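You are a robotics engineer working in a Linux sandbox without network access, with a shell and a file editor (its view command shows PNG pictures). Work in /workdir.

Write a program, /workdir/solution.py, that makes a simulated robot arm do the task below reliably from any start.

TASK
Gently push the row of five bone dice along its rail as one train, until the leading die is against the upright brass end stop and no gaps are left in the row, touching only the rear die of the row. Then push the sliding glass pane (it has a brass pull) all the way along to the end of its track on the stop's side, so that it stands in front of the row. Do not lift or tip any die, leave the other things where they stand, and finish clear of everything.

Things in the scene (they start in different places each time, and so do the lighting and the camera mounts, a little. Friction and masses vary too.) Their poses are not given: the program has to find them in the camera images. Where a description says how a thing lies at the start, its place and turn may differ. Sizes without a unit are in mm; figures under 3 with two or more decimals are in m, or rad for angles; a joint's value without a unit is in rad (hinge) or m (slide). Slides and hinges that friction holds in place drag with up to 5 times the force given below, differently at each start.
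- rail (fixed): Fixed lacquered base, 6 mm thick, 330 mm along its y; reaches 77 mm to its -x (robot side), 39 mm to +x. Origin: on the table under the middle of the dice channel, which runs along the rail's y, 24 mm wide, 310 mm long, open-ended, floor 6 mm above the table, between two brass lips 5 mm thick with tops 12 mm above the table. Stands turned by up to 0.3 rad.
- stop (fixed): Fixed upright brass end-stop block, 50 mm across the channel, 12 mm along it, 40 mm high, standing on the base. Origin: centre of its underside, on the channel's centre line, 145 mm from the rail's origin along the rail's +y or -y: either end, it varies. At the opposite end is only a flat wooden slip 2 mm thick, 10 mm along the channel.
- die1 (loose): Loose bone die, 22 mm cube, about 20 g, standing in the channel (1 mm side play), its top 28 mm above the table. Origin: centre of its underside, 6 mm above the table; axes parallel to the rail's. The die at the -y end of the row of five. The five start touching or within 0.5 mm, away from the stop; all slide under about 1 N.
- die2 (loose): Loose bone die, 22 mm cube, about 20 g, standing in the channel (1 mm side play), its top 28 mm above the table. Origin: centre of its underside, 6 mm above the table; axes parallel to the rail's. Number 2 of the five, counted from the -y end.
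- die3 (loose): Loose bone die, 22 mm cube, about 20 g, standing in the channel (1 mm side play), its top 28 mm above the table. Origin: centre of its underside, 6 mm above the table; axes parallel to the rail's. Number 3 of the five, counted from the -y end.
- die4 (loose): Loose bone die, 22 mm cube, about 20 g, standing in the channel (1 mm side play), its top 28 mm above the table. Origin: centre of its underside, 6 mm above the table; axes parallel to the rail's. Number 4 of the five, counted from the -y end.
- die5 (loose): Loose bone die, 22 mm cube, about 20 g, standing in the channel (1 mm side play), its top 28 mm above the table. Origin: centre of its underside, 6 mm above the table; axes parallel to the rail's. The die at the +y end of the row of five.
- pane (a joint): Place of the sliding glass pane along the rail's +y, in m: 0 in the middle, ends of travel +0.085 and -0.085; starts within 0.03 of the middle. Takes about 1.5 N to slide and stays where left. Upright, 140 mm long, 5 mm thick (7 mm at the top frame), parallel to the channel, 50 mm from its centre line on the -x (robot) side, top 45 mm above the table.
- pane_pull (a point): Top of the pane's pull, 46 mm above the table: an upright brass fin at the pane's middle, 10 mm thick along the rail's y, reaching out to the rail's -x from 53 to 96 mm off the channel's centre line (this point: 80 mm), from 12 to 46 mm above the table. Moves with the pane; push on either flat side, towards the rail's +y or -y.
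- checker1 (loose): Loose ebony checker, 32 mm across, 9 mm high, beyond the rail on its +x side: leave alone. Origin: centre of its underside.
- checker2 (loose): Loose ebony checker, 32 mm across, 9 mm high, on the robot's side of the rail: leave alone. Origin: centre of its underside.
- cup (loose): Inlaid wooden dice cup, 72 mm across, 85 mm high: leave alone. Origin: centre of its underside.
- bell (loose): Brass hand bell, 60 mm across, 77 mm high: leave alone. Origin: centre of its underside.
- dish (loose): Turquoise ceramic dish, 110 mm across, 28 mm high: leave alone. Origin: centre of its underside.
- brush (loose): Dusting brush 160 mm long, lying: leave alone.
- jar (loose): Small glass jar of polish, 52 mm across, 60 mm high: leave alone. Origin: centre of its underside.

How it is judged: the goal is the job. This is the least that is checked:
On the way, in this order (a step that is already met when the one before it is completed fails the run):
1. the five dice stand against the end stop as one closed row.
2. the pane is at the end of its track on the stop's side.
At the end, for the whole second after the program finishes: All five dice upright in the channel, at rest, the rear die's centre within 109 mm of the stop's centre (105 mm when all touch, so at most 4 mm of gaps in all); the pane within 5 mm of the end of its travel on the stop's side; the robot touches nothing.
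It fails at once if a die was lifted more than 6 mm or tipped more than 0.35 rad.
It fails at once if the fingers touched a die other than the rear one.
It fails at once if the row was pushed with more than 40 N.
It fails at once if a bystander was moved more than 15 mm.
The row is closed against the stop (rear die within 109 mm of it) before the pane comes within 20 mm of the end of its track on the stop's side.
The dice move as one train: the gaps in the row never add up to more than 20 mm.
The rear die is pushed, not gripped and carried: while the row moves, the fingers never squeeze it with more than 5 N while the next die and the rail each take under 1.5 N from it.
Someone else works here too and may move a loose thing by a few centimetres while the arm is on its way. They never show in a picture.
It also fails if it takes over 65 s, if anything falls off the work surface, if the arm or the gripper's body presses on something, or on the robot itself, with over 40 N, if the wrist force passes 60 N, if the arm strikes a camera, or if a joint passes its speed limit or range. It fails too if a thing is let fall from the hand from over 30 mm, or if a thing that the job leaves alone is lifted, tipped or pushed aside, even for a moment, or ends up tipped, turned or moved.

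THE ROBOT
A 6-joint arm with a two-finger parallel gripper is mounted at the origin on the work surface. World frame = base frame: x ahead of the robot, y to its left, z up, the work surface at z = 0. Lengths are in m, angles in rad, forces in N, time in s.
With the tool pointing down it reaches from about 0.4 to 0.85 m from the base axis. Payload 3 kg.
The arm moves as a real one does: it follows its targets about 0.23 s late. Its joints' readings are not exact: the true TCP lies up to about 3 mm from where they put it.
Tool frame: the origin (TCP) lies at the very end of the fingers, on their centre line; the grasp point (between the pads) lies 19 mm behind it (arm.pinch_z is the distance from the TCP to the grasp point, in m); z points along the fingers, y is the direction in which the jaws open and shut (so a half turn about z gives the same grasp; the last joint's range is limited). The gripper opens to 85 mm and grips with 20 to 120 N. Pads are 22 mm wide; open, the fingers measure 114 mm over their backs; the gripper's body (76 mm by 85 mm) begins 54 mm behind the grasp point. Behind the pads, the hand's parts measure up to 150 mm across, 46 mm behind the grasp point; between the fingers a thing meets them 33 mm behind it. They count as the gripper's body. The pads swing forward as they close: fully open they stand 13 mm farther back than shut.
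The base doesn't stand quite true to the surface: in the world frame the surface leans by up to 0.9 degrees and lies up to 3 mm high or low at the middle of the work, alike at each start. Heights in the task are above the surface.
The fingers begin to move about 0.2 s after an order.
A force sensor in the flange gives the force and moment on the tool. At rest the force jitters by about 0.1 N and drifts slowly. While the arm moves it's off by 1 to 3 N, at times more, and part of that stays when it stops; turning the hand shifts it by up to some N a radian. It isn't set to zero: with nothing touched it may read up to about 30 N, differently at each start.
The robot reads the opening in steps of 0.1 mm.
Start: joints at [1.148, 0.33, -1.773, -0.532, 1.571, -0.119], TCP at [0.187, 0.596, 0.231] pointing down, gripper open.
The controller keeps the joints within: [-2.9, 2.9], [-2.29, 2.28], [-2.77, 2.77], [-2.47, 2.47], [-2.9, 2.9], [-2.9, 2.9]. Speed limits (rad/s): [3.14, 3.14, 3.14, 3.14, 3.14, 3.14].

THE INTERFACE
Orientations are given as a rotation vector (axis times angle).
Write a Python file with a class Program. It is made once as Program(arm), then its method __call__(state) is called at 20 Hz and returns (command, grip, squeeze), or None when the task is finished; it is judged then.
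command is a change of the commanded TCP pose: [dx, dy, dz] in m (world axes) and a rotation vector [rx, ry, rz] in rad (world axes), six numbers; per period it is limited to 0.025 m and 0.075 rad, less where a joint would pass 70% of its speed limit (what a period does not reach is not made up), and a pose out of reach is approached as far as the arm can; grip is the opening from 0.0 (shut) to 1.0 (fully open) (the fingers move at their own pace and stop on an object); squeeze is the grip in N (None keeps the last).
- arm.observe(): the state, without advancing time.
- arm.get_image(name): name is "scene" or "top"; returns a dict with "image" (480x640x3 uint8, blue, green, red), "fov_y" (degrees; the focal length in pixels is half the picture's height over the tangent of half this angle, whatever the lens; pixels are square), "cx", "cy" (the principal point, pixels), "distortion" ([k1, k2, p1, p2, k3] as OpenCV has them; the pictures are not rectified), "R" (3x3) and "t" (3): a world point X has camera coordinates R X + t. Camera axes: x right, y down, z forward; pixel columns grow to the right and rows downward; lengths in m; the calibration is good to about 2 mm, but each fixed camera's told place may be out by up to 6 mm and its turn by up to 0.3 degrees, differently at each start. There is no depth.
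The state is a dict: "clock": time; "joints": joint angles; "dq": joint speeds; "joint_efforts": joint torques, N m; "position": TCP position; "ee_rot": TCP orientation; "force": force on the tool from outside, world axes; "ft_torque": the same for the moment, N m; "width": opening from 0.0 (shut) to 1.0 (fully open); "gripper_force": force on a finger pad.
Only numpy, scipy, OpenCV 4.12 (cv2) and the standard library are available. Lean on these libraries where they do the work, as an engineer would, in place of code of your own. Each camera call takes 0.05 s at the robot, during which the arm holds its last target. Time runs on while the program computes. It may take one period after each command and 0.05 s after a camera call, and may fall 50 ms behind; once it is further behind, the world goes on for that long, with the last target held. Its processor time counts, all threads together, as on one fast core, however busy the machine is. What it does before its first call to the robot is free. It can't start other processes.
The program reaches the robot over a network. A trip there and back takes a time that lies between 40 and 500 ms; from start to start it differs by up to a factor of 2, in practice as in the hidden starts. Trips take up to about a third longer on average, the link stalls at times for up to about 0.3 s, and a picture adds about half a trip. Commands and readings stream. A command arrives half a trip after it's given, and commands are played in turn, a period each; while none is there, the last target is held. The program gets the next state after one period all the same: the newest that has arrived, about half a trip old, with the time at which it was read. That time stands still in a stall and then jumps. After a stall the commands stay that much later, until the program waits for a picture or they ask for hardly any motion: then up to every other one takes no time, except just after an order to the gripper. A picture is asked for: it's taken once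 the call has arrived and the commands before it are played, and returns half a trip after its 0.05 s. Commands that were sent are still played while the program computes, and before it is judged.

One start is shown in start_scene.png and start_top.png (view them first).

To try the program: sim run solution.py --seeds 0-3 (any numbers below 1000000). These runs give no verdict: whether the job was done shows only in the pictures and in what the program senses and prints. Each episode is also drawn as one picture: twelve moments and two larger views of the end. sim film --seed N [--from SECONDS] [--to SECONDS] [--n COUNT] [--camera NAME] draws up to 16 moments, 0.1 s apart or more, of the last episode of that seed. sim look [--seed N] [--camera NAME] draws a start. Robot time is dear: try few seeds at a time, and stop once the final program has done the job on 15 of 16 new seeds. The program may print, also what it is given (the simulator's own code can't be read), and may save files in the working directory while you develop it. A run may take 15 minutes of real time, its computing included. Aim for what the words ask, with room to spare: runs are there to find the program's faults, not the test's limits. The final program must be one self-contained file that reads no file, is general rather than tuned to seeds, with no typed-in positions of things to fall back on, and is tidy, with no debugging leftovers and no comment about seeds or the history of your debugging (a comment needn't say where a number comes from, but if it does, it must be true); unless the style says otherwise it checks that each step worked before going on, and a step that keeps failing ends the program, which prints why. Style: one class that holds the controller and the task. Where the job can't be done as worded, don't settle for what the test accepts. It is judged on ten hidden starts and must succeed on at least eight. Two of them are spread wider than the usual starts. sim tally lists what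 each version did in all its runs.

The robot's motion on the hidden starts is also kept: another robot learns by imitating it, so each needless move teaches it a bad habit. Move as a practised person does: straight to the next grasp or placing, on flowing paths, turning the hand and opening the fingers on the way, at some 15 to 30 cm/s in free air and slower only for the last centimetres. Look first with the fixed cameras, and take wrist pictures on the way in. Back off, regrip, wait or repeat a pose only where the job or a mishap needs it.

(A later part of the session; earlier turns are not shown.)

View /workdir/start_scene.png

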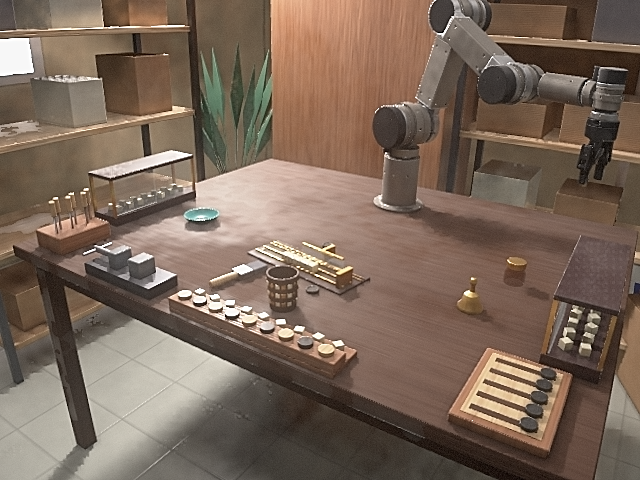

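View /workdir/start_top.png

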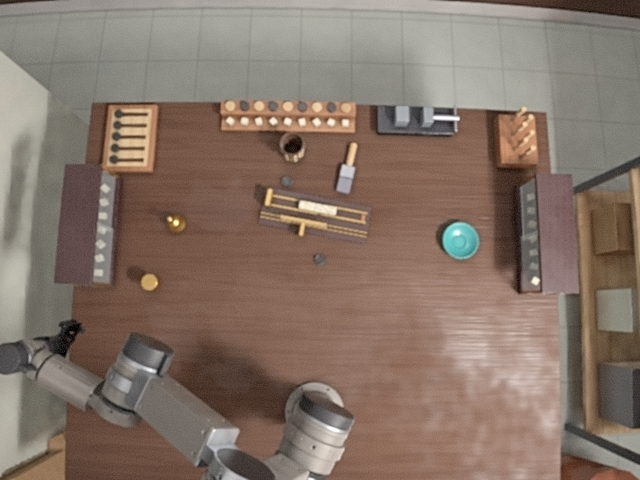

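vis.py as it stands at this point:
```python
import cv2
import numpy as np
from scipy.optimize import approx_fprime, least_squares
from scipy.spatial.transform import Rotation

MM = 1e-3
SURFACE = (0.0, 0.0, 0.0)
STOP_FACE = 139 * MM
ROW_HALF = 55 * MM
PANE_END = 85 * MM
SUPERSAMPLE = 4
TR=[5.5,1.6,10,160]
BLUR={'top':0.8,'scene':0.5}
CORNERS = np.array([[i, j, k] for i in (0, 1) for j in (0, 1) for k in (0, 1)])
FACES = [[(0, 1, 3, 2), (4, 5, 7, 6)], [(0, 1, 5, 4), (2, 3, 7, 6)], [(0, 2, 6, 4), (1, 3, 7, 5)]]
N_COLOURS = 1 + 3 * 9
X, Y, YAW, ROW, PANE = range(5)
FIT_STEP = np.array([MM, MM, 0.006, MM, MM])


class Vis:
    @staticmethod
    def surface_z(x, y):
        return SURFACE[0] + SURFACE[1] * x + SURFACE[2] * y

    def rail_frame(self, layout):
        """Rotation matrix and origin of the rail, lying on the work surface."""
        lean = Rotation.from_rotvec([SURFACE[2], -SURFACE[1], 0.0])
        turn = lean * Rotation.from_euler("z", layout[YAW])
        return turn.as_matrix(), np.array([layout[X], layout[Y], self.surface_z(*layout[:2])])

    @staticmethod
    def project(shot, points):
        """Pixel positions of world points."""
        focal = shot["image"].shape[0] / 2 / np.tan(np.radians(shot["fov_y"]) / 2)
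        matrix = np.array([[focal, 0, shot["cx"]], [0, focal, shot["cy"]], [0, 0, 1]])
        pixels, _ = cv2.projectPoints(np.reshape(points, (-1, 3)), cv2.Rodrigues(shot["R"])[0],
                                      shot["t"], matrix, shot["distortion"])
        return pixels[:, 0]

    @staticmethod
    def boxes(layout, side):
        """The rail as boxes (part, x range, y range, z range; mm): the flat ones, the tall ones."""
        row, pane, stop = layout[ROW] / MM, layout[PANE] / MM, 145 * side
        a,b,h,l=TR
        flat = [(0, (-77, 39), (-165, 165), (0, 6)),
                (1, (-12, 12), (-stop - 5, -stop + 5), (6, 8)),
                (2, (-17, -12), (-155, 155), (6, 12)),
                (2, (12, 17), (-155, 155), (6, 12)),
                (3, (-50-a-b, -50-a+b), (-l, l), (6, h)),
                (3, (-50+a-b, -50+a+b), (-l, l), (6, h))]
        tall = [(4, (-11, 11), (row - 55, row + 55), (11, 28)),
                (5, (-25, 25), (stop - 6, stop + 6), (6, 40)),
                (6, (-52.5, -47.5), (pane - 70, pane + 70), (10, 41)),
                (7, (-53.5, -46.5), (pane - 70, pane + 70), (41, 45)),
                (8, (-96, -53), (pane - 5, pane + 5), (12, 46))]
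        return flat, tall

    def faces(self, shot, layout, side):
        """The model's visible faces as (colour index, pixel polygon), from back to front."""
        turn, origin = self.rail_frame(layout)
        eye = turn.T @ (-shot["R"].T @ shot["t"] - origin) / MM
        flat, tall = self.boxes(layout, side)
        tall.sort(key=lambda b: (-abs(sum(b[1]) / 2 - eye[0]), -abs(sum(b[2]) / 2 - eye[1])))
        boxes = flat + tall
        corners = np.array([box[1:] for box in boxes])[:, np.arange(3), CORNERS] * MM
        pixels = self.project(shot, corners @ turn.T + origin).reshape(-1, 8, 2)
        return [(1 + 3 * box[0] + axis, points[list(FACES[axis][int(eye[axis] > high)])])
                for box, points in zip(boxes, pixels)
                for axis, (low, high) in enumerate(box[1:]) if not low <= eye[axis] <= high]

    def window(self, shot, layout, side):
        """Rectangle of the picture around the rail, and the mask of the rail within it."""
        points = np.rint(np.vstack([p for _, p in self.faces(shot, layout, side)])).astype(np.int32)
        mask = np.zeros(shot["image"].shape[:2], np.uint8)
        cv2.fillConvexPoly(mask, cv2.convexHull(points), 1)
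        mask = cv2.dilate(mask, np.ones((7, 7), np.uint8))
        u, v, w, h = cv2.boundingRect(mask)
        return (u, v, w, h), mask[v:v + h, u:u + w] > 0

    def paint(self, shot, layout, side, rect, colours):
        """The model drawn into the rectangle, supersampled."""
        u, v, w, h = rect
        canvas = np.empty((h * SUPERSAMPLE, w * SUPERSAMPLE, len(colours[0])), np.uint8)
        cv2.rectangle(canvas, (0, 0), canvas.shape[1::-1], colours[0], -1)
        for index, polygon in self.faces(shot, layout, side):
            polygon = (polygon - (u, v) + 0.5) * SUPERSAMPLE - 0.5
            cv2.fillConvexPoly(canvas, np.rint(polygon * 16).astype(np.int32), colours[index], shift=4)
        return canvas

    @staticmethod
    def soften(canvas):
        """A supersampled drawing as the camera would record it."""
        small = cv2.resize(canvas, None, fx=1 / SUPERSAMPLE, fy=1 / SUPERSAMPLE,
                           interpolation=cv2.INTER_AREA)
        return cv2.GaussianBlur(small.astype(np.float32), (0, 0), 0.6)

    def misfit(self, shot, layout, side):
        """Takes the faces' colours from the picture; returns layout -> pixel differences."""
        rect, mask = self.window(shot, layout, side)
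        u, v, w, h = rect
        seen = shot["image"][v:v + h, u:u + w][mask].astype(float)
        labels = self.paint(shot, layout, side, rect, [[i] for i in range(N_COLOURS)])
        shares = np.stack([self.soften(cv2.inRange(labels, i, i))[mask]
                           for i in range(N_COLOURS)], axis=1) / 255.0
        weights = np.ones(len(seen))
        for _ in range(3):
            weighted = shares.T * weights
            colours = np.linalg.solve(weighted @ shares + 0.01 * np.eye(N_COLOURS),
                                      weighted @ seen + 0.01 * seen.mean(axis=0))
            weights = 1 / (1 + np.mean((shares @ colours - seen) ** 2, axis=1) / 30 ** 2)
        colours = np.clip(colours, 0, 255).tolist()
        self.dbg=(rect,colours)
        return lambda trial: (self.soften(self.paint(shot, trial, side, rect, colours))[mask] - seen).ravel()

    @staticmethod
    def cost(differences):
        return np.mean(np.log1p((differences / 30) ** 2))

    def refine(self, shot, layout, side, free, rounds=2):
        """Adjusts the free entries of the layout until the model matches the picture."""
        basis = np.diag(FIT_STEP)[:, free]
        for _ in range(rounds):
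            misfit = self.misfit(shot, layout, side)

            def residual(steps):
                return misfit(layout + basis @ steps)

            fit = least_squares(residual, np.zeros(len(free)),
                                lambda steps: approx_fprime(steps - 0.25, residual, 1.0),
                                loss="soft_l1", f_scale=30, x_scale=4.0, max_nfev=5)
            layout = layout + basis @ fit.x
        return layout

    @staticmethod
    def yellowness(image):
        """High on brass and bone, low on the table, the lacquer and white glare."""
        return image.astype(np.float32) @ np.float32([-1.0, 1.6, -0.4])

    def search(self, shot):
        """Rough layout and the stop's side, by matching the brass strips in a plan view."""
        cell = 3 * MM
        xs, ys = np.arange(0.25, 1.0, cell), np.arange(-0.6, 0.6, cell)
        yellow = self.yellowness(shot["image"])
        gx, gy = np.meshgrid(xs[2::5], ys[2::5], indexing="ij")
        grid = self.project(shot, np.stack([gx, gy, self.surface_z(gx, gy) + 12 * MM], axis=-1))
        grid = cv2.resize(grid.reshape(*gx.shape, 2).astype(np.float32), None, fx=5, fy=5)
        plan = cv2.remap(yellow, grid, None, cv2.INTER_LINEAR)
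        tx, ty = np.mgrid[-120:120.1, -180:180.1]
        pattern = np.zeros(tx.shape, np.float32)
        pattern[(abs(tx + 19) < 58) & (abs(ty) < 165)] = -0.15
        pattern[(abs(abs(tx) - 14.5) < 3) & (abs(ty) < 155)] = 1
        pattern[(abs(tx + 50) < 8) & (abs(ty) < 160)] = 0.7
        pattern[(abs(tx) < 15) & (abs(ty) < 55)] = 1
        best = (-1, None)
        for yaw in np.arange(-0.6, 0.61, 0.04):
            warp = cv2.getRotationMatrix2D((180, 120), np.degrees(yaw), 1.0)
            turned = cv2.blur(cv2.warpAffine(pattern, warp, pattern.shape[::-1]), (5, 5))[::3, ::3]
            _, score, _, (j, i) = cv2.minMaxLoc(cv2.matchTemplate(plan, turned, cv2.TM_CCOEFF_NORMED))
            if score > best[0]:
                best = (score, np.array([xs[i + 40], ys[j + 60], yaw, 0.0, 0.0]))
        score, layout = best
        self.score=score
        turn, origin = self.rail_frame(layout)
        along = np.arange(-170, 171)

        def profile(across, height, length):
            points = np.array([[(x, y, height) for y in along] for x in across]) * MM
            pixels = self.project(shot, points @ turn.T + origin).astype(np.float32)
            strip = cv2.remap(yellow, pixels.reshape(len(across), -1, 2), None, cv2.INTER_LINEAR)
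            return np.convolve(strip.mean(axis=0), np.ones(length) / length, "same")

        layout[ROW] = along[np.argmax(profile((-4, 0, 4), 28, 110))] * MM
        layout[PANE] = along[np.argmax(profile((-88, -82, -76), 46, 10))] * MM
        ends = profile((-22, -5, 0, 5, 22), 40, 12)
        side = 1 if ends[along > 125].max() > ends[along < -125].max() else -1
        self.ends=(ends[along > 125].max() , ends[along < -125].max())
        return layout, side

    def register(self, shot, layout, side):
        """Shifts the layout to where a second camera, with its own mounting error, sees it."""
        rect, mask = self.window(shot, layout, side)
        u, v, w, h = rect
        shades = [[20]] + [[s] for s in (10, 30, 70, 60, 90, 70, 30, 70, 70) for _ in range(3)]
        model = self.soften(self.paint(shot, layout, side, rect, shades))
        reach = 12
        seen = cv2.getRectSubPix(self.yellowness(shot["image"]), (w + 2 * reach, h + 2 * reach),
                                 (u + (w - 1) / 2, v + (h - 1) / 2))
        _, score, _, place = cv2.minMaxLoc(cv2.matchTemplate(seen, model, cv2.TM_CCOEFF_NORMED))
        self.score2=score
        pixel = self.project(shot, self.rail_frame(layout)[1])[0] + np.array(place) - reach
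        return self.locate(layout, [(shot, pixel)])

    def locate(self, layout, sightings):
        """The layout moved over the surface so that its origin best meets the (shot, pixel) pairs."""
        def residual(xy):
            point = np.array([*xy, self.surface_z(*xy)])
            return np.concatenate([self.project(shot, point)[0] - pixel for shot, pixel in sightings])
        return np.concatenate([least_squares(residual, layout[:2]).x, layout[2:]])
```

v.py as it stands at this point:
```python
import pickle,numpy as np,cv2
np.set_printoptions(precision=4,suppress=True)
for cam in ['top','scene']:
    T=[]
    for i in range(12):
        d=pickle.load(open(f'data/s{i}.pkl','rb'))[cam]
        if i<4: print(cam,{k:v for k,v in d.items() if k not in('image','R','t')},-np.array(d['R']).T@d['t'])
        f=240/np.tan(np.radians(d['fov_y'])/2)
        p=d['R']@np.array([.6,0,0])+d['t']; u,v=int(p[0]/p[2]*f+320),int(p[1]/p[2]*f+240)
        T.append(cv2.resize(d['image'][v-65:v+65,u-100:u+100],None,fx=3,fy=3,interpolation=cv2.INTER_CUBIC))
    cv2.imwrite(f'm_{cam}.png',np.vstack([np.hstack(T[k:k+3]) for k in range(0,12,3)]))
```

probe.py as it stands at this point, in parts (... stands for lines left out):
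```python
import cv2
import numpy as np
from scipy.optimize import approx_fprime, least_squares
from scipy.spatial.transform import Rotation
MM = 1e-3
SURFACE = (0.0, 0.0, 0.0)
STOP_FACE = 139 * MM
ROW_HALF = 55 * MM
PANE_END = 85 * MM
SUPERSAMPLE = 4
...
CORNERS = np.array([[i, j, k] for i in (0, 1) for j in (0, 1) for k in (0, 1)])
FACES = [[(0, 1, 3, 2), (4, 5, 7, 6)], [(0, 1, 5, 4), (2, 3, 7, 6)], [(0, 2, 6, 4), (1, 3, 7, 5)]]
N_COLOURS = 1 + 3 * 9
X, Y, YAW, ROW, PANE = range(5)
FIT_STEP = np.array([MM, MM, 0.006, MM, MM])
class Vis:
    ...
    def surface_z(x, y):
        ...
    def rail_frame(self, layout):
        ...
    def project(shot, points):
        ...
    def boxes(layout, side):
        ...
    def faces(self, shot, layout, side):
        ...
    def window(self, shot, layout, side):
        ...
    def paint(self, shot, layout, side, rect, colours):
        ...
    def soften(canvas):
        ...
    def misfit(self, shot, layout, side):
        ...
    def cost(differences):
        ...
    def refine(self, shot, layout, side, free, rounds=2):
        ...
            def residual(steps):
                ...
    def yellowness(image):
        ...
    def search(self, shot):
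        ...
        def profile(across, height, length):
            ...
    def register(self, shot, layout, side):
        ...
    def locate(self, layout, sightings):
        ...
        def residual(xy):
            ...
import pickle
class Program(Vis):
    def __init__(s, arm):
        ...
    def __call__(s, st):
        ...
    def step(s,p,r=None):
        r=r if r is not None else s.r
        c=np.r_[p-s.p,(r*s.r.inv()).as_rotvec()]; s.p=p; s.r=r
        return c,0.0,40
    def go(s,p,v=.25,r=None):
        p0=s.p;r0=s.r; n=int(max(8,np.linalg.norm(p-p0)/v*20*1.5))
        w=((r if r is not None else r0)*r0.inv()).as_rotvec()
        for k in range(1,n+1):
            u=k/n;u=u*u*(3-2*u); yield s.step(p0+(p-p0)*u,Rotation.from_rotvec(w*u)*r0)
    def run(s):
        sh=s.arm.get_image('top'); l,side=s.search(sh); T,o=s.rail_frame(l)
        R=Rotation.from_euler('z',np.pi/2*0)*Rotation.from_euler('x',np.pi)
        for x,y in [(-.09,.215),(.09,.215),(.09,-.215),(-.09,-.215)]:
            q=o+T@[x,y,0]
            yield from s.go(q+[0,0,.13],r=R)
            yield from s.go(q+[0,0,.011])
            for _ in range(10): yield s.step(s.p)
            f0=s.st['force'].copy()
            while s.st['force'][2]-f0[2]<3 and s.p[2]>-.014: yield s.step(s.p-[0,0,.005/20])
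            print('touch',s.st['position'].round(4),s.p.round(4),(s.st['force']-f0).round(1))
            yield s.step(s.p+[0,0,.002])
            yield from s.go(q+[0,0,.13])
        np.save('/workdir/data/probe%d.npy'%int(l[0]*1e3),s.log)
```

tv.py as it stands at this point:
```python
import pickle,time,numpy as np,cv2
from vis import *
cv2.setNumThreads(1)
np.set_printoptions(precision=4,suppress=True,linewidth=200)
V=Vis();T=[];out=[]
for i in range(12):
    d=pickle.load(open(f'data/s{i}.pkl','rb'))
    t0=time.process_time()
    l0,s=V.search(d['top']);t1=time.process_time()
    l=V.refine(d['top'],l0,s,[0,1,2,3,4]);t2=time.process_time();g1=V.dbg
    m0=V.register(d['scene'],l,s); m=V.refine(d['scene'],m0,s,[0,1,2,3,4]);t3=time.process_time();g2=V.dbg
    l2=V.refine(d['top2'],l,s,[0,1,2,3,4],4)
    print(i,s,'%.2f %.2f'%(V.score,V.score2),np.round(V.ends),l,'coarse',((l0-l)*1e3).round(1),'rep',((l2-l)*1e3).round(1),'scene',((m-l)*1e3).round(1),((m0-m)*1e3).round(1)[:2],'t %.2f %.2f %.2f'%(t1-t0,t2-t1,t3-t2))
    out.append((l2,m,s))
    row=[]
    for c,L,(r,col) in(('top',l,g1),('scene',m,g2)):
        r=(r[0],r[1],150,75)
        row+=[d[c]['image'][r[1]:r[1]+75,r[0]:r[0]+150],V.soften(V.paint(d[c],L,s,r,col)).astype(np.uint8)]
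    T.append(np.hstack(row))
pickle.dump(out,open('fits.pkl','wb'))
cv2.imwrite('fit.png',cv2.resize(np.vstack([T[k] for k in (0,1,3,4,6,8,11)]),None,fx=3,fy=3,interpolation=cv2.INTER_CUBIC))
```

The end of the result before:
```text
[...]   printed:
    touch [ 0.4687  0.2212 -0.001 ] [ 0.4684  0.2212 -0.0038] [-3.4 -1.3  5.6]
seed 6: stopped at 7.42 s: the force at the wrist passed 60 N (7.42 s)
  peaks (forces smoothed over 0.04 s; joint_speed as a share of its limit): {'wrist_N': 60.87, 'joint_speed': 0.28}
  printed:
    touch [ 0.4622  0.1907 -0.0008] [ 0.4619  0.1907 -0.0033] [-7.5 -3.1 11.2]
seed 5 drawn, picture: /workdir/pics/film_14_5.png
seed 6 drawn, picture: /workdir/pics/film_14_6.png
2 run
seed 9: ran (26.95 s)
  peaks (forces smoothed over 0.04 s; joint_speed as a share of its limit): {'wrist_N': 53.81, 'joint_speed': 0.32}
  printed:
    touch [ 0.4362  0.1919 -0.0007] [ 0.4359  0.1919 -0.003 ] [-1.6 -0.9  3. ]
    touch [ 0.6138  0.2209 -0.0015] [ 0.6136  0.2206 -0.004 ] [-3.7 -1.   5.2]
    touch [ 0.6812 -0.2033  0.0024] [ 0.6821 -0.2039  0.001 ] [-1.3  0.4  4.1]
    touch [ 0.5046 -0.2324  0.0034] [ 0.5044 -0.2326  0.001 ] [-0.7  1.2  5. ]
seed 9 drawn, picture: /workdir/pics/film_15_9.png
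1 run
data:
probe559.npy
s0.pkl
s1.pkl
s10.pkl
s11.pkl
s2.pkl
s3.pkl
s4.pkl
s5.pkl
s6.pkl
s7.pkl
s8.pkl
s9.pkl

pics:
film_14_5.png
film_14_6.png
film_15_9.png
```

```bash
cd /workdir; python3 -c "
import numpy as np
np.set_printoptions(precision=2,suppress=True,linewidth=200)
L=np.load('data/probe559.npy')
f=L[:,9]-L[0,9]
ks=[k for k in range(1,len(L)) if f[k]>10 and f[k-1]<=10]
for k in ks[:3]:
    print(np.c_[L[k-8:k+14,0],L[k-8:k+14,3]*1e3,L[k-8:k+14,6]*1e3,L[k-8:k+14,7:]-L[k-20,7:]])
print(np.c_[L[:100:3,0],(L[:100:3,1:4]-L[:100:3,4:7])*1e3,L[:100:3,7:]-L[0,7:]])
"
```

View /workdir/pics/film_14_5.png

```text
[[  6.71  -1.25   1.08   0.62   0.13  -0.75]
 [  6.76  -1.5    0.82   0.56  -0.05  -0.92]
 [  6.81  -1.75   0.57   0.03  -0.43  -0.22]
 [  6.87  -2.     0.28   0.07  -0.35  -0.32]
 [  6.92  -2.25   0.03   0.36  -0.44  -0.37]
 [  6.96  -2.5   -0.18   0.34  -0.83  -0.3 ]
 [  7.01  -2.75  -0.43  -0.4   -0.3   -0.42]
 [  7.06  -3.    -0.65  -1.31  -1.16   3.06]
 [  7.12  -1.    -0.74 -10.4   -3.62  14.83]
 [  7.15   0.67  -0.79 -16.05  -5.28  21.67]
 [  7.21   5.37  -0.85 -25.81  -7.7   34.09]
 [  7.27  12.62  -0.9  -35.38  -9.73  43.86]
 [  7.32  21.98  -0.88 -31.67  -8.89  40.85]
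 [  7.36  32.96  -0.88 -31.94  -9.19  41.03]
 [  7.41  45.11  -0.65 -10.2   -2.85   6.  ]
 [  7.46  57.96   1.08  -0.79   0.11  -2.15]
 [  7.51  71.04   4.59  -0.42  -0.57  -2.03]
 [  7.56  83.89  10.35  -0.39  -0.56  -2.21]
 [  7.61  96.04  18.06   0.09   0.39  -1.46]
 [  7.65 107.02  25.35   0.16  -0.26  -1.65]
 [  7.71 116.38  36.98   0.63   0.41  -1.13]
 [  7.76 123.63  48.     0.63   0.46  -1.65]]
[[ 12.77  -2.25  -0.01  -0.08  -0.47   0.35]
 [ 12.82  -2.5   -0.24  -0.73  -0.56   0.44]
 [ 12.86  -2.75  -0.46  -0.18  -0.65   0.23]
 [ 12.91  -3.    -0.69  -0.33  -0.77   0.7 ]
 [ 12.96  -3.25  -0.95   0.08  -0.4    1.02]
 [ 13.01  -3.5   -1.18  -0.26  -0.63   0.36]
 [ 13.05  -3.75  -1.4   -0.25  -0.46   0.53]
 [ 13.1   -4.    -1.54  -3.89  -1.26   5.43]
 [ 13.16  -2.    -1.62 -11.9   -3.66  14.43]
 [ 13.22  -0.32  -1.67 -18.99  -5.98  21.81]
 [ 13.26   4.41  -1.7  -24.69  -7.31  27.58]
 [ 13.32  11.73  -1.74 -29.66  -8.46  32.69]
 [ 13.35  21.15  -1.73 -30.35  -8.49  32.26]
 [ 13.41  32.22  -1.74 -30.45  -8.49  32.17]
 [ 13.47  44.46  -1.73 -30.17  -8.44  32.08]
 [ 13.52  57.41  -0.51   0.6   -0.2   -0.72]
 [ 13.56  70.59   2.16  -0.57   0.17  -2.17]
 [ 13.61  83.54   7.77   0.2    0.28  -1.59]
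 [ 13.66  95.78  15.81  -0.09   0.12  -2.08]
 [ 13.72 106.85  27.09   0.27  -0.59  -0.53]
 [ 13.77 116.27  37.79   0.83  -0.03  -1.07]
 [ 13.81 123.59  47.13   0.63  -0.12  -0.58]]
[[ 19.31   2.75   4.32   0.67  -0.53   0.51]
 [ 19.37   2.5    3.97   0.36  -0.17   0.27]
 [ 19.41   2.25   3.74   0.32  -0.14   0.06]
 [ 19.46   2.     3.46  -0.1    0.33   0.43]
 [ 19.52   1.75   3.11   0.32  -0.47   0.69]
 [ 19.56   1.5    2.86  -0.    -0.32   0.68]
 [ 19.61   1.25   2.58  -0.24  -0.08   0.71]
 [ 19.66   1.     2.41  -1.78   0.34   5.13]
 [ 19.72   3.     2.35  -8.8    2.3   12.09]
 [ 19.76   4.62   2.3  -13.79   3.46  17.39]
 [ 19.81   9.17   2.27 -19.92   5.45  22.92]
 [ 19.86  16.21   2.23 -25.69   7.52  28.42]
 [ 19.92  25.28   2.24 -23.43   6.2   26.5 ]
 [ 19.96  35.93   2.23 -23.54   6.43  26.2 ]
 [ 20.01  47.7    2.24 -23.6    6.21  26.43]
 [ 20.07  60.16   2.97  -0.52  -0.24  -1.01]
 [ 20.12  72.84   5.95   0.13   0.08  -1.74]
 [ 20.17  85.3   11.61   0.89   0.15  -1.19]
 [ 20.21  97.07  18.37  -0.16  -0.16  -0.63]
 [ 20.25 107.72  26.18  -0.66  -0.37  -0.58]
 [ 20.31 116.79  38.06  -0.24   0.03  -0.51]
 [ 20.37 123.83  50.52  -1.26   0.25  -0.18]]
[[  0.     0.     0.     0.     0.     0.     0.  ]
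 [  0.31   1.93  -3.12  -0.76   0.01  -0.06   0.1 ]
 [  0.47   7.44 -12.08  -3.    -0.22  -0.2    0.14]
 [  0.61  16.1  -23.92  -4.48  -0.52   0.73  -0.9 ]
 [  0.72  23.73 -37.03  -8.3   -0.74   0.43  -0.93]
 [  0.92  26.84 -43.62 -10.87  -0.82   0.48  -0.22]
 [  1.07  31.84 -52.4  -13.33  -1.4   -0.09  -0.54]
 [  1.21  36.84 -60.88 -15.47  -0.65   0.51  -0.36]
 [  1.36  40.16 -66.61 -16.92   0.04  -0.55  -1.18]
 [  1.51  42.48 -70.69 -17.93   0.33   0.12  -1.03]
 [  1.67  42.81 -71.5  -18.13  -0.86  -1.01  -0.27]
 [  1.82  43.21 -72.31 -18.31  -0.65  -2.12   0.21]
 [  1.97  42.69 -71.56 -18.11  -0.53  -1.12  -1.03]
 [  2.12  41.28 -69.26 -17.52  -0.32  -0.35  -1.  ]
 [  2.27  38.88 -65.43 -17.02  -1.16  -0.95  -0.56]
 [  2.41  35.92 -61.97 -19.08  -0.78   0.02   0.16]
 [  2.56  31.45 -54.87 -18.01  -1.74  -2.04  -0.48]
 [  2.7   26.92 -47.33 -16.21  -1.71  -0.81   0.29]
 [  2.86  19.88 -35.62 -13.35  -2.06  -1.05   0.11]
 [  3.01  12.79 -23.46  -9.42  -2.33  -1.46  -0.7 ]
 [  3.16   6.1  -11.05 -11.11  -1.53  -1.63  -0.75]
 [  3.31   2.39  -3.76 -36.09  -2.64  -1.91  -1.56]
 [  3.47  -0.35  -1.44 -66.01  -2.75  -1.9   -0.76]
 [  3.6   -1.3   -0.92 -79.51  -2.63  -1.37   1.31]
 [  3.77  -2.15  -0.85 -58.13  -1.98  -2.8   -1.04]
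 [  3.92  -1.81  -0.65 -27.09  -2.29  -2.23  -0.6 ]
 [  4.06   0.13  -0.11  -9.17  -2.05  -1.46  -0.56]
 [  4.21   1.17   0.17  -2.44  -2.83  -1.34  -0.06]
 [  4.35   1.47   0.24  -1.11  -1.95  -1.47   0.43]
 [  4.5    1.59   0.28  -1.25  -2.81  -1.43   0.17]
 [  4.66   0.59   0.01  -1.92  -2.53  -1.96   0.26]
 [  4.81   0.17  -0.1   -2.17  -2.23  -1.72  -0.03]
 [  4.97  -0.02  -0.15  -2.22  -2.28  -2.02   0.36]
 [  5.11  -0.1   -0.17  -2.29  -2.22  -1.56   0.29]]
```

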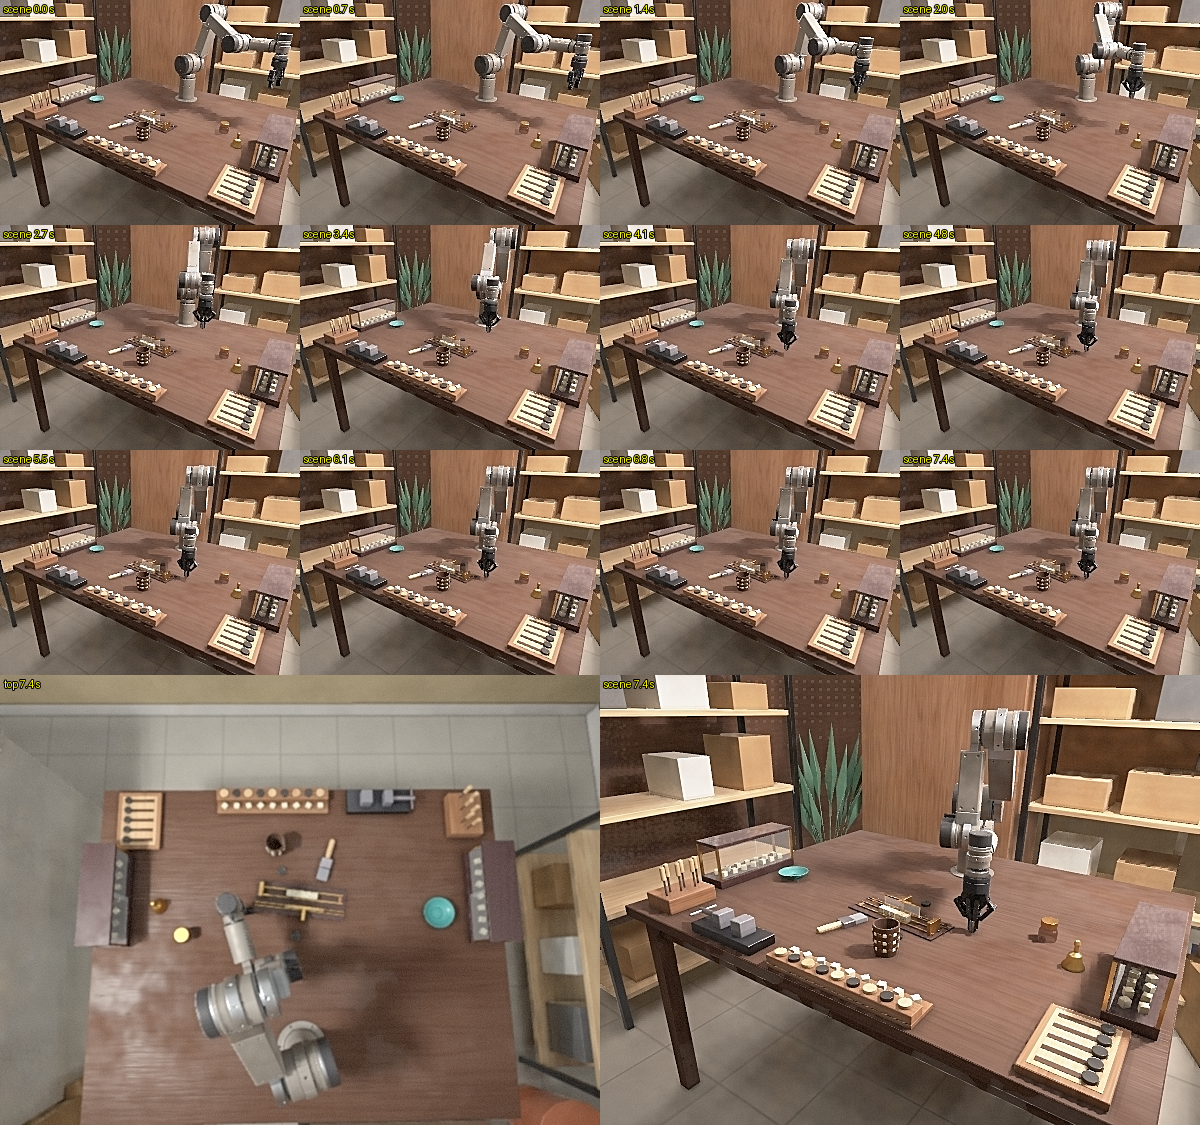

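```bash
cd /workdir; python3 - <<'E'
import numpy as np
P=np.array([[.4362,.1919,-.62],[.6138,.2209,-1.48],[.6812,-.2033,2.47],[.5046,-.2324,3.45],[.4687,.2212,-.95],[.4622,.1907,-.7]])
A=np.c_[np.ones(6),P[:,:2]];c=np.linalg.lstsq(A,P[:,2])[0];print(c,A@c-P[:,2])
s=open('vis.py').read()
s=s.replace("SURFACE = (0.0, 0.0, 0.0)","SURFACE = (%.4f, %.4f, %.4f)"%tuple(c/1e3))
a=s.index("        ends = profile(");b=s.index("        return layout, side")
s=s[:a]+'''        bar = np.min([profile((x - 2, x + 2), 40, 10) for x in (-21, -7, 0, 7, 21)], axis=0)
        stop = along[np.argmax(np.where(abs(abs(along) - 145) < 25, bar, -np.inf))]
        side = int(np.sign(stop))
        self.ends=(bar[along > 120].max() , bar[along < -120].max(),bar[20:-20].min())
        layout += (stop - 145 * side) * MM * np.array([*turn[:2, 1], 0, -1, -1])
'''+s[b:]
s=s.replace("np.arange(-170, 171)","np.arange(-180, 181)")
s=s.replace("weighted @ shares + 0.01 * np.eye(N_COLOURS),","weighted @ shares + alike + 0.01 * np.eye(N_COLOURS),")
s=s.replace("        weights = np.ones(len(seen))","        alike = block_diag(0, *[np.eye(3) - 1 / 3] * 9)\n        weights = np.ones(len(seen))")
s=s.replace("import numpy as np\n","import numpy as np\nfrom scipy.linalg import block_diag\n")
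open('vis.py','w').write(s)
E
OMP_NUM_THREADS=1 OPENBLAS_NUM_THREADS=1 python3 tv.py
```

View /workdir/fit.png

```text
[  2.88545669  -3.55282743 -10.00514519] [ 0.035726   -0.02540537  0.02931665 -0.0321043  -0.04289165  0.03535866]
0 -1 0.73 0.74 [25. 69. 15.] [ 0.5472 -0.14   -0.2923  0.0183  0.0308] coarse [ 0.  -0.2 12.3  0.7  1.2] rep [0. 0. 0. 0. 0.] scene [-22.1 -13.   -2.4   8.3   7.5] [-3.7  3.3] t 0.08 0.07 0.08
1 -1 0.75 0.47 [18. 60. 12.] [0.5142 0.0077 0.2013 0.0183 0.0194] coarse [-0.1  0.6 -1.3 -0.3 -0.4] rep [-0. -0. -0. -0. -0.] scene [-10.2 -10.5   3.9  -3.2  -6.1] [ -7.2 -10. ] t 0.07 0.06 0.09
2 -1 0.73 0.79 [15. 58. 10.] [ 0.608  -0.0384 -0.0321 -0.0217  0.0207] coarse [-0.3  0.4 -7.9 -0.3 -0.7] rep [ 0.1  0.  -0.2 -0.   0. ] scene [-5.2  9.1 13.9 -1.2  2.4] [-0.1 -0. ] t 0.07 0.08 0.06
3 1 0.72 0.67 [63. 18. 16.] [ 0.5464 -0.0098  0.2511  0.0137 -0.0171] coarse [ -0.1   0.1 -11.1   0.3  -0.9] rep [ 0.   0.1  0.4 -0.1 -0. ] scene [-6.4 -0.7 -4.7  0.1 -1.5] [-0.2 -0.5] t 0.06 0.09 0.07
4 -1 0.76 0.57 [18. 57. 12.] [ 0.4854  0.1504  0.144  -0.0078  0.0194] coarse [ 0.   0.5 16.  -0.2  1.6] rep [0. 0. 0. 0. 0.] scene [-16.6 -11.9  13.7   3.6   5.6] [0.4 3.4] t 0.07 0.07 0.07
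5 1 0.77 0.65 [59. 22. 14.] [ 0.5323 -0.0027 -0.1334 -0.0036 -0.0162] coarse [-0.2  0.7 13.4 -0.4  1.2] rep [ 0.  -0.   0.4  0.3  0. ] scene [-3.1 -8.9  1.9  1.5  1.4] [-5.6 -0.2] t 0.06 0.06 0.06
6 1 0.75 0.52 [47. 27. 14.] [ 0.5797 -0.0302  0.0971  0.0183  0.0227] coarse [ -1.3   1.3 -17.1  -0.3  -2.7] rep [ 0.1  0.1  0.3 -0.1 -0.1] scene [  6.    1.8 -13.1  -0.4  -2.5] [-9.4 -7.5] t 0.08 0.09 0.08
7 -1 0.70 0.79 [24. 68. 14.] [ 0.5638  0.1164 -0.1615 -0.0127 -0.0034] coarse [-0.6 -0.5  1.5  0.7  1.4] rep [ 0. -0.  0.  0. -0.] scene [-9.2  1.7 -8.7  0.2  0.5] [-4.1 -0.7] t 0.07 0.07 0.11
8 -1 0.76 0.48 [18. 60. 14.] [ 0.5237  0.0715  0.1692 -0.0162 -0.0071] coarse [-0.1  0.3 -9.2  0.2  0.1] rep [0. 0. 0. 0. 0.] scene [-2.6 -3.7 -3.1  1.9 -3.6] [ 1.1 -6.3] t 0.08 0.05 0.10
9 -1 0.74 0.51 [19. 63. 11.] [ 0.5563  0.0125  0.164  -0.0245  0.0135] coarse [-0.3  0.3 -4.   0.5 -0.5] rep [ 0.1 -0.1  0.   0.2  0.1] scene [-3.7  4.6  8.4  0.8  2.2] [-7.3  0.7] t 0.08 0.08 0.10
10 1 0.73 0.61 [57. 18. 14.] [ 0.5664 -0.1169  0.2246 -0.0111 -0.0179] coarse [-0.1  0.7 15.4  0.1  0.9] rep [0. 0. 0. 0. 0.] scene [-1.1  3.6 -1.   0.7  1. ] [-2.   0.9] t 0.06 0.09 0.08
11 -1 0.77 0.49 [25. 68. 15.] [ 0.5246 -0.0896 -0.2803  0.0071 -0.0167] coarse [-0.3 -0.2  0.3  0.9  1.7] rep [ 0. -0. -0.  0. -0.] scene [ -1.5 -14.5 -13.4   4.6   2.9] [-4.6 -0.5] t 0.06 0.08 0.08
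```

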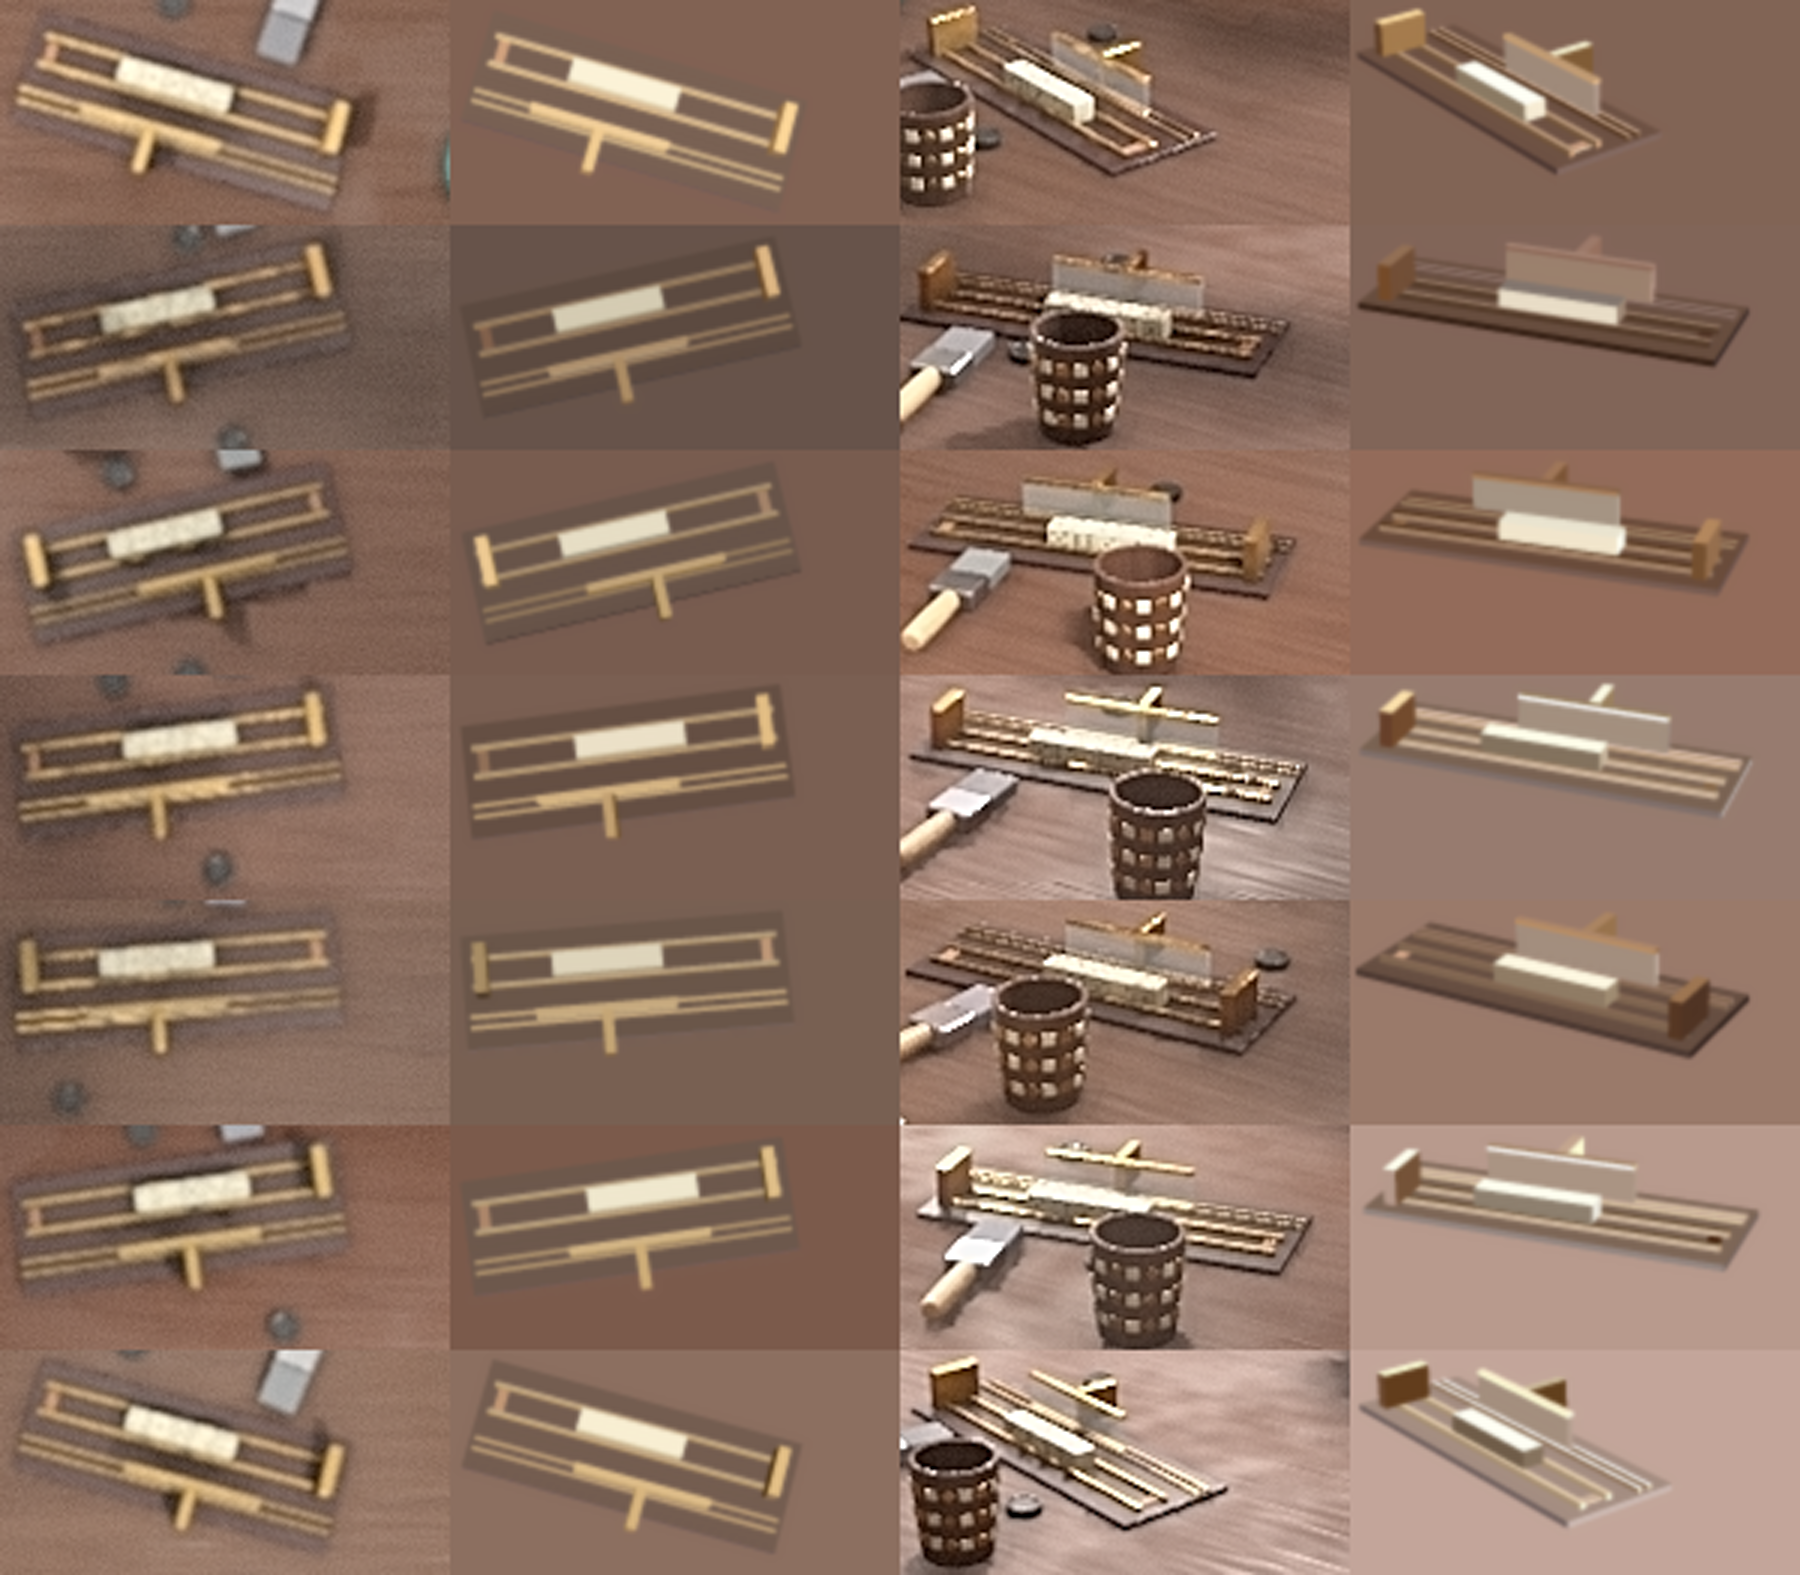

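```bash
cd /workdir; python3 - <<'E'
s=open('vis.py').read()
a=s.index("        labels = self.paint(");b=s.index("        alike =")
s=s[:a]+"        shares = self.shares(shot, layout, side, rect, mask)\n"+s[b:]
s=s.replace("    def misfit(",'''    def shares(self, shot, layout, side, rect, mask):
        """For each masked pixel, the share of it that each face covers."""
        labels = self.paint(shot, layout, side, rect, [[i] for i in range(N_COLOURS)])
        return np.stack([self.soften(cv2.inRange(labels, i, i))[mask]
                         for i in range(N_COLOURS)], axis=1) / 255

    def misfit(''')
a=s.index("        shades = [[20]]");b=s.index("        pixel = self.project(shot, self.rail_frame")
s=s[:a]+'''        shares = self.shares(shot, layout, side, rect, mask)
        unmix = np.linalg.inv(shares.T @ shares + 3 * np.eye(N_COLOURS))
        reach = 10
        grey = cv2.getRectSubPix(shot["image"].astype(np.float32) @ np.float32([-0.5, 1, 0]), (w + 2 * reach, h + 2 * reach),
                                 (u + (w - 1) / 2, v + (h - 1) / 2))
        seen = np.lib.stride_tricks.sliding_window_view(grey, mask.shape)[:, :, mask]
        sums = (seen - seen.mean(axis=2, keepdims=True)) @ shares
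        _, score, _, place = cv2.minMaxLoc(np.sum(sums @ unmix * sums, axis=2))
        self.score2=score/len(shares)/seen[place[1],place[0]].var()
'''+s[b:]
open('vis.py','w').write(s)
E
sed -i "s/m0,s,\[0,1,2,3,4\])/m0,s,[0,1])/" tv.py
OMP_NUM_THREADS=1 OPENBLAS_NUM_THREADS=1 python3 tv.py | sed 's/coarse.*scene/scene/'
python3 - <<'E'
p=open('probe.py').read()
p=p[p.index('import pickle'):p.index('    def run(s)')].replace('return c,0.0,40','return c,s.w,s.sq')
p+='''    w=0.0;sq=20
    def run(s):
        sh=s.arm.get_image('top'); l,side=s.search(sh); l=s.refine(sh,l,side,[0,1,2,3,4]); T,o=s.rail_frame(l)
        D={'top':sh,'scene':s.arm.get_image('scene')}
        W=lambda x,y,z:o+T@np.array([x,y*side,z])*MM
        d=T[:,1]*side
        yy=lambda p:(p-o)@d/MM
        R=Rotation.from_euler('z',l[2])*Rotation.from_euler('x',np.pi)
        R2=Rotation.from_euler('z',l[2]+np.pi/2)*Rotation.from_euler('x',np.pi)
        yield from s.go(W(0,-115,130),r=R)
        yield from s.go(W(0,-115,17))
        yield from s.go(W(0,2,17),.05)
        for name,r,w,back in [('back',R,0,0),('open',R,.1,7),('side',R2,0,8)]:
            s.w=w
            yield from s.go(s.p-d*back*MM,.006,r=r)
            for _ in range(10): yield s.step(s.p)
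            f0=s.st['force'].copy()
            while (f0-s.st['force'])@d<3 and yy(s.p)<36: yield s.step(s.p+d*.003/20)
            print(name,yy(s.st['position']),yy(s.p))
            for _ in range(12): yield s.step(s.p)
            for r_ in s.log[-26:]: print('  %.2f %.2f %.2f'%(r_[0],yy(np.array(r_[1:4])),yy(np.array(r_[4:7]))),(T.T@(r_[7:]-f0)).round(1))
            D[name]=[s.arm.get_image(c) for c in('top','scene')]
            yield from s.go(s.p-d*.007)
        pickle.dump(D,open('/workdir/data/p2.pkl','wb'))
'''
open('probe2.py','w').write(open('vis.py').read()+'\n'+p)
E
sim run probe2.py --seeds 3
python3 -c "
import pickle,cv2,numpy as np
D=pickle.load(open('data/p2.pkl','rb'))
cv2.imwrite('a.png',cv2.resize(np.vstack([np.hstack([D[k][c][150:310,210:410] for k in('back','open','side')]) for c in(0,1)]),None,fx=3,fy=3,interpolation=cv2.INTER_CUBIC))"
```

View /workdir/a.png

```text
0 -1 0.73 0.70 [25. 69. 15.] [ 0.5472 -0.14   -0.2923  0.0183  0.0308] scene [-19.2  -6.2   0.    0.    0. ] [ 0.4 -1.6] t 0.08 0.06 0.07
1 -1 0.75 0.61 [18. 60. 12.] [0.5142 0.0077 0.2013 0.0183 0.0194] scene [17.8 -1.9  0.   0.   0. ] [-1.5 -0.1] t 0.07 0.06 0.07
2 -1 0.73 0.76 [15. 58. 10.] [ 0.608  -0.0384 -0.0321 -0.0217  0.0207] scene [ 1.5 10.8  0.   0.   0. ] [-0.6 -0.6] t 0.06 0.08 0.06
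3 1 0.72 0.62 [63. 18. 16.] [ 0.5464 -0.0098  0.2511  0.0137 -0.0171] scene [2.4 4.3 0.  0.  0. ] [1.3 1.4] t 0.06 0.08 0.06
4 -1 0.76 0.49 [18. 57. 12.] [ 0.4854  0.1504  0.144  -0.0078  0.0194] scene [-7.2 -5.1  0.   0.   0. ] [-2.2 -2.8] t 0.07 0.07 0.07
5 1 0.77 0.63 [59. 22. 14.] [ 0.5323 -0.0027 -0.1334 -0.0036 -0.0162] scene [-2.8 -7.4  0.   0.   0. ] [ 0.8 -0.3] t 0.07 0.07 0.07
6 1 0.75 0.66 [47. 27. 14.] [ 0.5797 -0.0302  0.0971  0.0183  0.0227] scene [6.8 1.6 0.  0.  0. ] [-0.6 -0.4] t 0.07 0.09 0.06
7 -1 0.70 0.79 [24. 68. 14.] [ 0.5638  0.1164 -0.1615 -0.0127 -0.0034] scene [-7.7  2.2  0.   0.   0. ] [ 0.4 -0.7] t 0.07 0.07 0.07
8 -1 0.76 0.44 [18. 60. 14.] [ 0.5237  0.0715  0.1692 -0.0162 -0.0071] scene [7.1 5.4 0.  0.  0. ] [-1.7 -2.3] t 0.07 0.04 0.07
9 -1 0.74 0.59 [19. 63. 11.] [ 0.5563  0.0125  0.164  -0.0245  0.0135] scene [-3.2  5.2  0.   0.   0. ] [ 0.3 -0.9] t 0.07 0.08 0.06
10 1 0.73 0.60 [57. 18. 14.] [ 0.5664 -0.1169  0.2246 -0.0111 -0.0179] scene [5.  7.7 0.  0.  0. ] [-1.4 -1.4] t 0.08 0.09 0.06
11 -1 0.77 0.55 [25. 68. 15.] [ 0.5246 -0.0896 -0.2803  0.0071 -0.0167] scene [ 3.5 -5.1  0.   0.   0. ] [-0.4  0.5] t 0.07 0.08 0.05
seed 3: ran (37.18 s, 0.11 s of it while the program computed)
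  peaks (forces smoothed over 0.04 s; joint_speed as a share of its limit): {'wrist_N': 26.95, 'joint_speed': 0.38}
  printed:
    back 17.822199337380273 19.099999999999252
      15.54 17.15 16.09 [ 0.6 -0.6 -0.6]
      15.59 17.30 16.24 [ 0.2 -0.6 -0.5]
      15.65 17.45 16.42 [ 1.  -0.2 -0. ]
      15.70 17.60 16.57 [ 1.3 -0.4 -0.3]
      15.74 17.75 16.71 [ 1.5 -0.3 -0.4]
      15.80 17.90 16.88 [ 1.3 -0.7  0.1]
      15.83 18.05 16.97 [ 1.3 -0.9  0. ]
      15.89 18.20 17.09 [ 0.8 -0.6  0.1]
      15.95 18.35 17.22 [ 0.7 -0.5  0.4]
      15.99 18.50 17.36 [ 0.6 -0.7  0.1]
      16.05 18.65 17.53 [ 0.6 -0.7 -0.1]
      16.10 18.80 17.66 [ 0.8 -1.3  0.2]
      16.15 18.95 17.74 [ 0.6 -2.3  0.6]
      16.20 19.10 17.82 [ 0.6 -3.3  1. ]
      16.24 19.10 17.88 [ 0.9 -4.   1.3]
      16.30 19.10 17.97 [ 0.9 -5.4  2.1]
      16.35 19.10 18.04 [ 1.  -6.5  2.1]
      16.40 19.10 18.10 [ 0.6 -7.7  2.6]
      16.44 19.10 18.13 [ 0.5 -7.4  1.5]
      16.50 19.10 18.19 [ 0.4 -8.   1.1]
      16.55 19.10 18.22 [ 0.5 -8.6  1. ]
      16.60 19.10 18.24 [ 0.3 -8.4  0.6]
      16.64 19.10 18.24 [ 0.3 -8.5  1.2]
      16.70 19.10 18.25 [ 0.4 -8.9  1.2]
      16.75 19.10 18.25 [ 0.4 -9.1  0.9]
      16.80 19.10 18.25 [ 0.5 -9.   0.6]
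    open 13.082221936224277 14.249999999998872
      22.33 12.30 11.57 [-0.3 -0.5  0.2]
      22.40 12.45 11.77 [-0.7 -0.6 -0.1]
      22.44 12.60 11.90 [-0.3 -0.6 -0.1]
      22.50 12.75 12.07 [-0.4 -1.  -0.1]
      22.55 12.90 12.23 [-0.3 -1.2 -0. ]
      22.60 13.05 12.38 [-0.6 -1.1  0.1]
      22.64 13.20 12.51 [-0.3 -1.3 -0.2]
      22.68 13.35 12.64 [-0.7 -1.2  0.2]
      22.75 13.50 12.84 [-0.1 -1.2  0.1]
      22.78 13.65 12.93 [-0.  -1.7 -0.1]
      22.84 13.80 12.92 [ 0.1 -1.4 -0.4]
      22.88 13.95 12.94 [-0.1 -1.8 -0. ]
      22.95 14.10 13.03 [ 0.5 -2.8  0.4]
      22.99 14.25 13.08 [ 0.5 -3.5  0.2]
      23.05 14.25 13.15 [ 0.7 -4.6  0.2]
      23.10 14.25 13.21 [ 0.6 -5.   0.5]
      23.15 14.25 13.27 [ 0.9 -5.9  0.3]
      23.18 14.25 13.31 [ 1.  -6.5  1.1]
      23.23 14.25 13.35 [ 1.4 -6.8  0.7]
      23.30 14.25 13.38 [ 1.6 -7.9  0.5]
      23.34 14.25 13.40 [ 1.5 -8.   0.7]
      23.39 14.25 13.40 [ 1.4 -8.3  0.8]
      23.45 14.25 13.42 [ 1.4 -8.3  0.5]
      23.50 14.25 13.42 [ 1.5 -8.7  0.4]
      23.53 14.25 13.43 [ 1.2 -8.4  0.6]
      23.60 14.25 13.43 [ 1.4 -8.6  0.6]
    side 19.53017194712544 20.849999999997944
      33.54 18.90 17.92 [-0.5 -0.7  0.1]
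      33.59 19.05 18.08 [-0.5 -0.6 -0.1]
      33.64 19.20 18.24 [-0.6 -0.1  0.1]
      33.68 19.35 18.38 [-0.7 -0.1 -0.3]
      33.74 19.50 18.57 [-0.4 -0.   0. ]
      33.79 19.65 18.73 [-0.4 -0.4 -0.4]
      33.84 19.80 18.89 [0.  0.  0.1]
      33.89 19.95 19.05 [-0.7 -0.1 -0.2]
      33.94 20.10 19.21 [-0.2 -0.2  0.1]
      33.98 20.25 19.30 [-0.9 -0.1  0.1]
      34.02 20.40 19.37 [-0.8 -0.4  0. ]
      34.09 20.55 19.47 [-0.4 -2.3 -0.7]
      34.14 20.70 19.48 [ 0.1 -2.2 -0.2]
      34.18 20.85 19.53 [ 0.  -3.3  0. ]
      34.23 20.85 19.58 [ 0.3 -4.9  0.1]
      34.27 20.85 19.62 [ 0.3 -6.2 -0.2]
      34.33 20.85 19.65 [ 0.7 -7.6  0.1]
      34.39 20.85 19.68 [ 0.3 -9.1  0.5]
      34.42 20.85 19.69 [ 0.3 -9.5  0.4]
      34.49 20.85 19.71 [  0.5 -10.7   0. ]
      34.54 20.85 19.73 [  0.9 -11.    0.3]
      34.59 20.85 19.73 [  0.7 -11.4  -0. ]
      34.64 20.85 19.73 [  0.7 -11.7   0.1]
      34.67 20.85 19.73 [  0.6 -11.7   0.2]
      34.74 20.85 19.73 [  1.  -11.8   0.2]
      34.78 20.85 19.74 [  0.8 -11.6  -0. ]
seed 3 drawn, picture: /workdir/pics/film_16_3.png
1 run
Traceback (most recent call last):
  File "<string>", line 4, in <module>
    cv2.imwrite('a.png',cv2.resize(np.vstack([np.hstack([D[k][c][150:310,210:410] for k in('back','open','side')]) for c in(0,1)]),None,fx=3,fy=3,interpolation=cv2.INTER_CUBIC))
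                                                         ~~~~~~~^^^^^^^^^^^^^^^^^
KeyError: (slice(150, 310, None), slice(210, 410, None))
```

```text
The path /workdir/a.png does not exist. Please provide a valid path.
```

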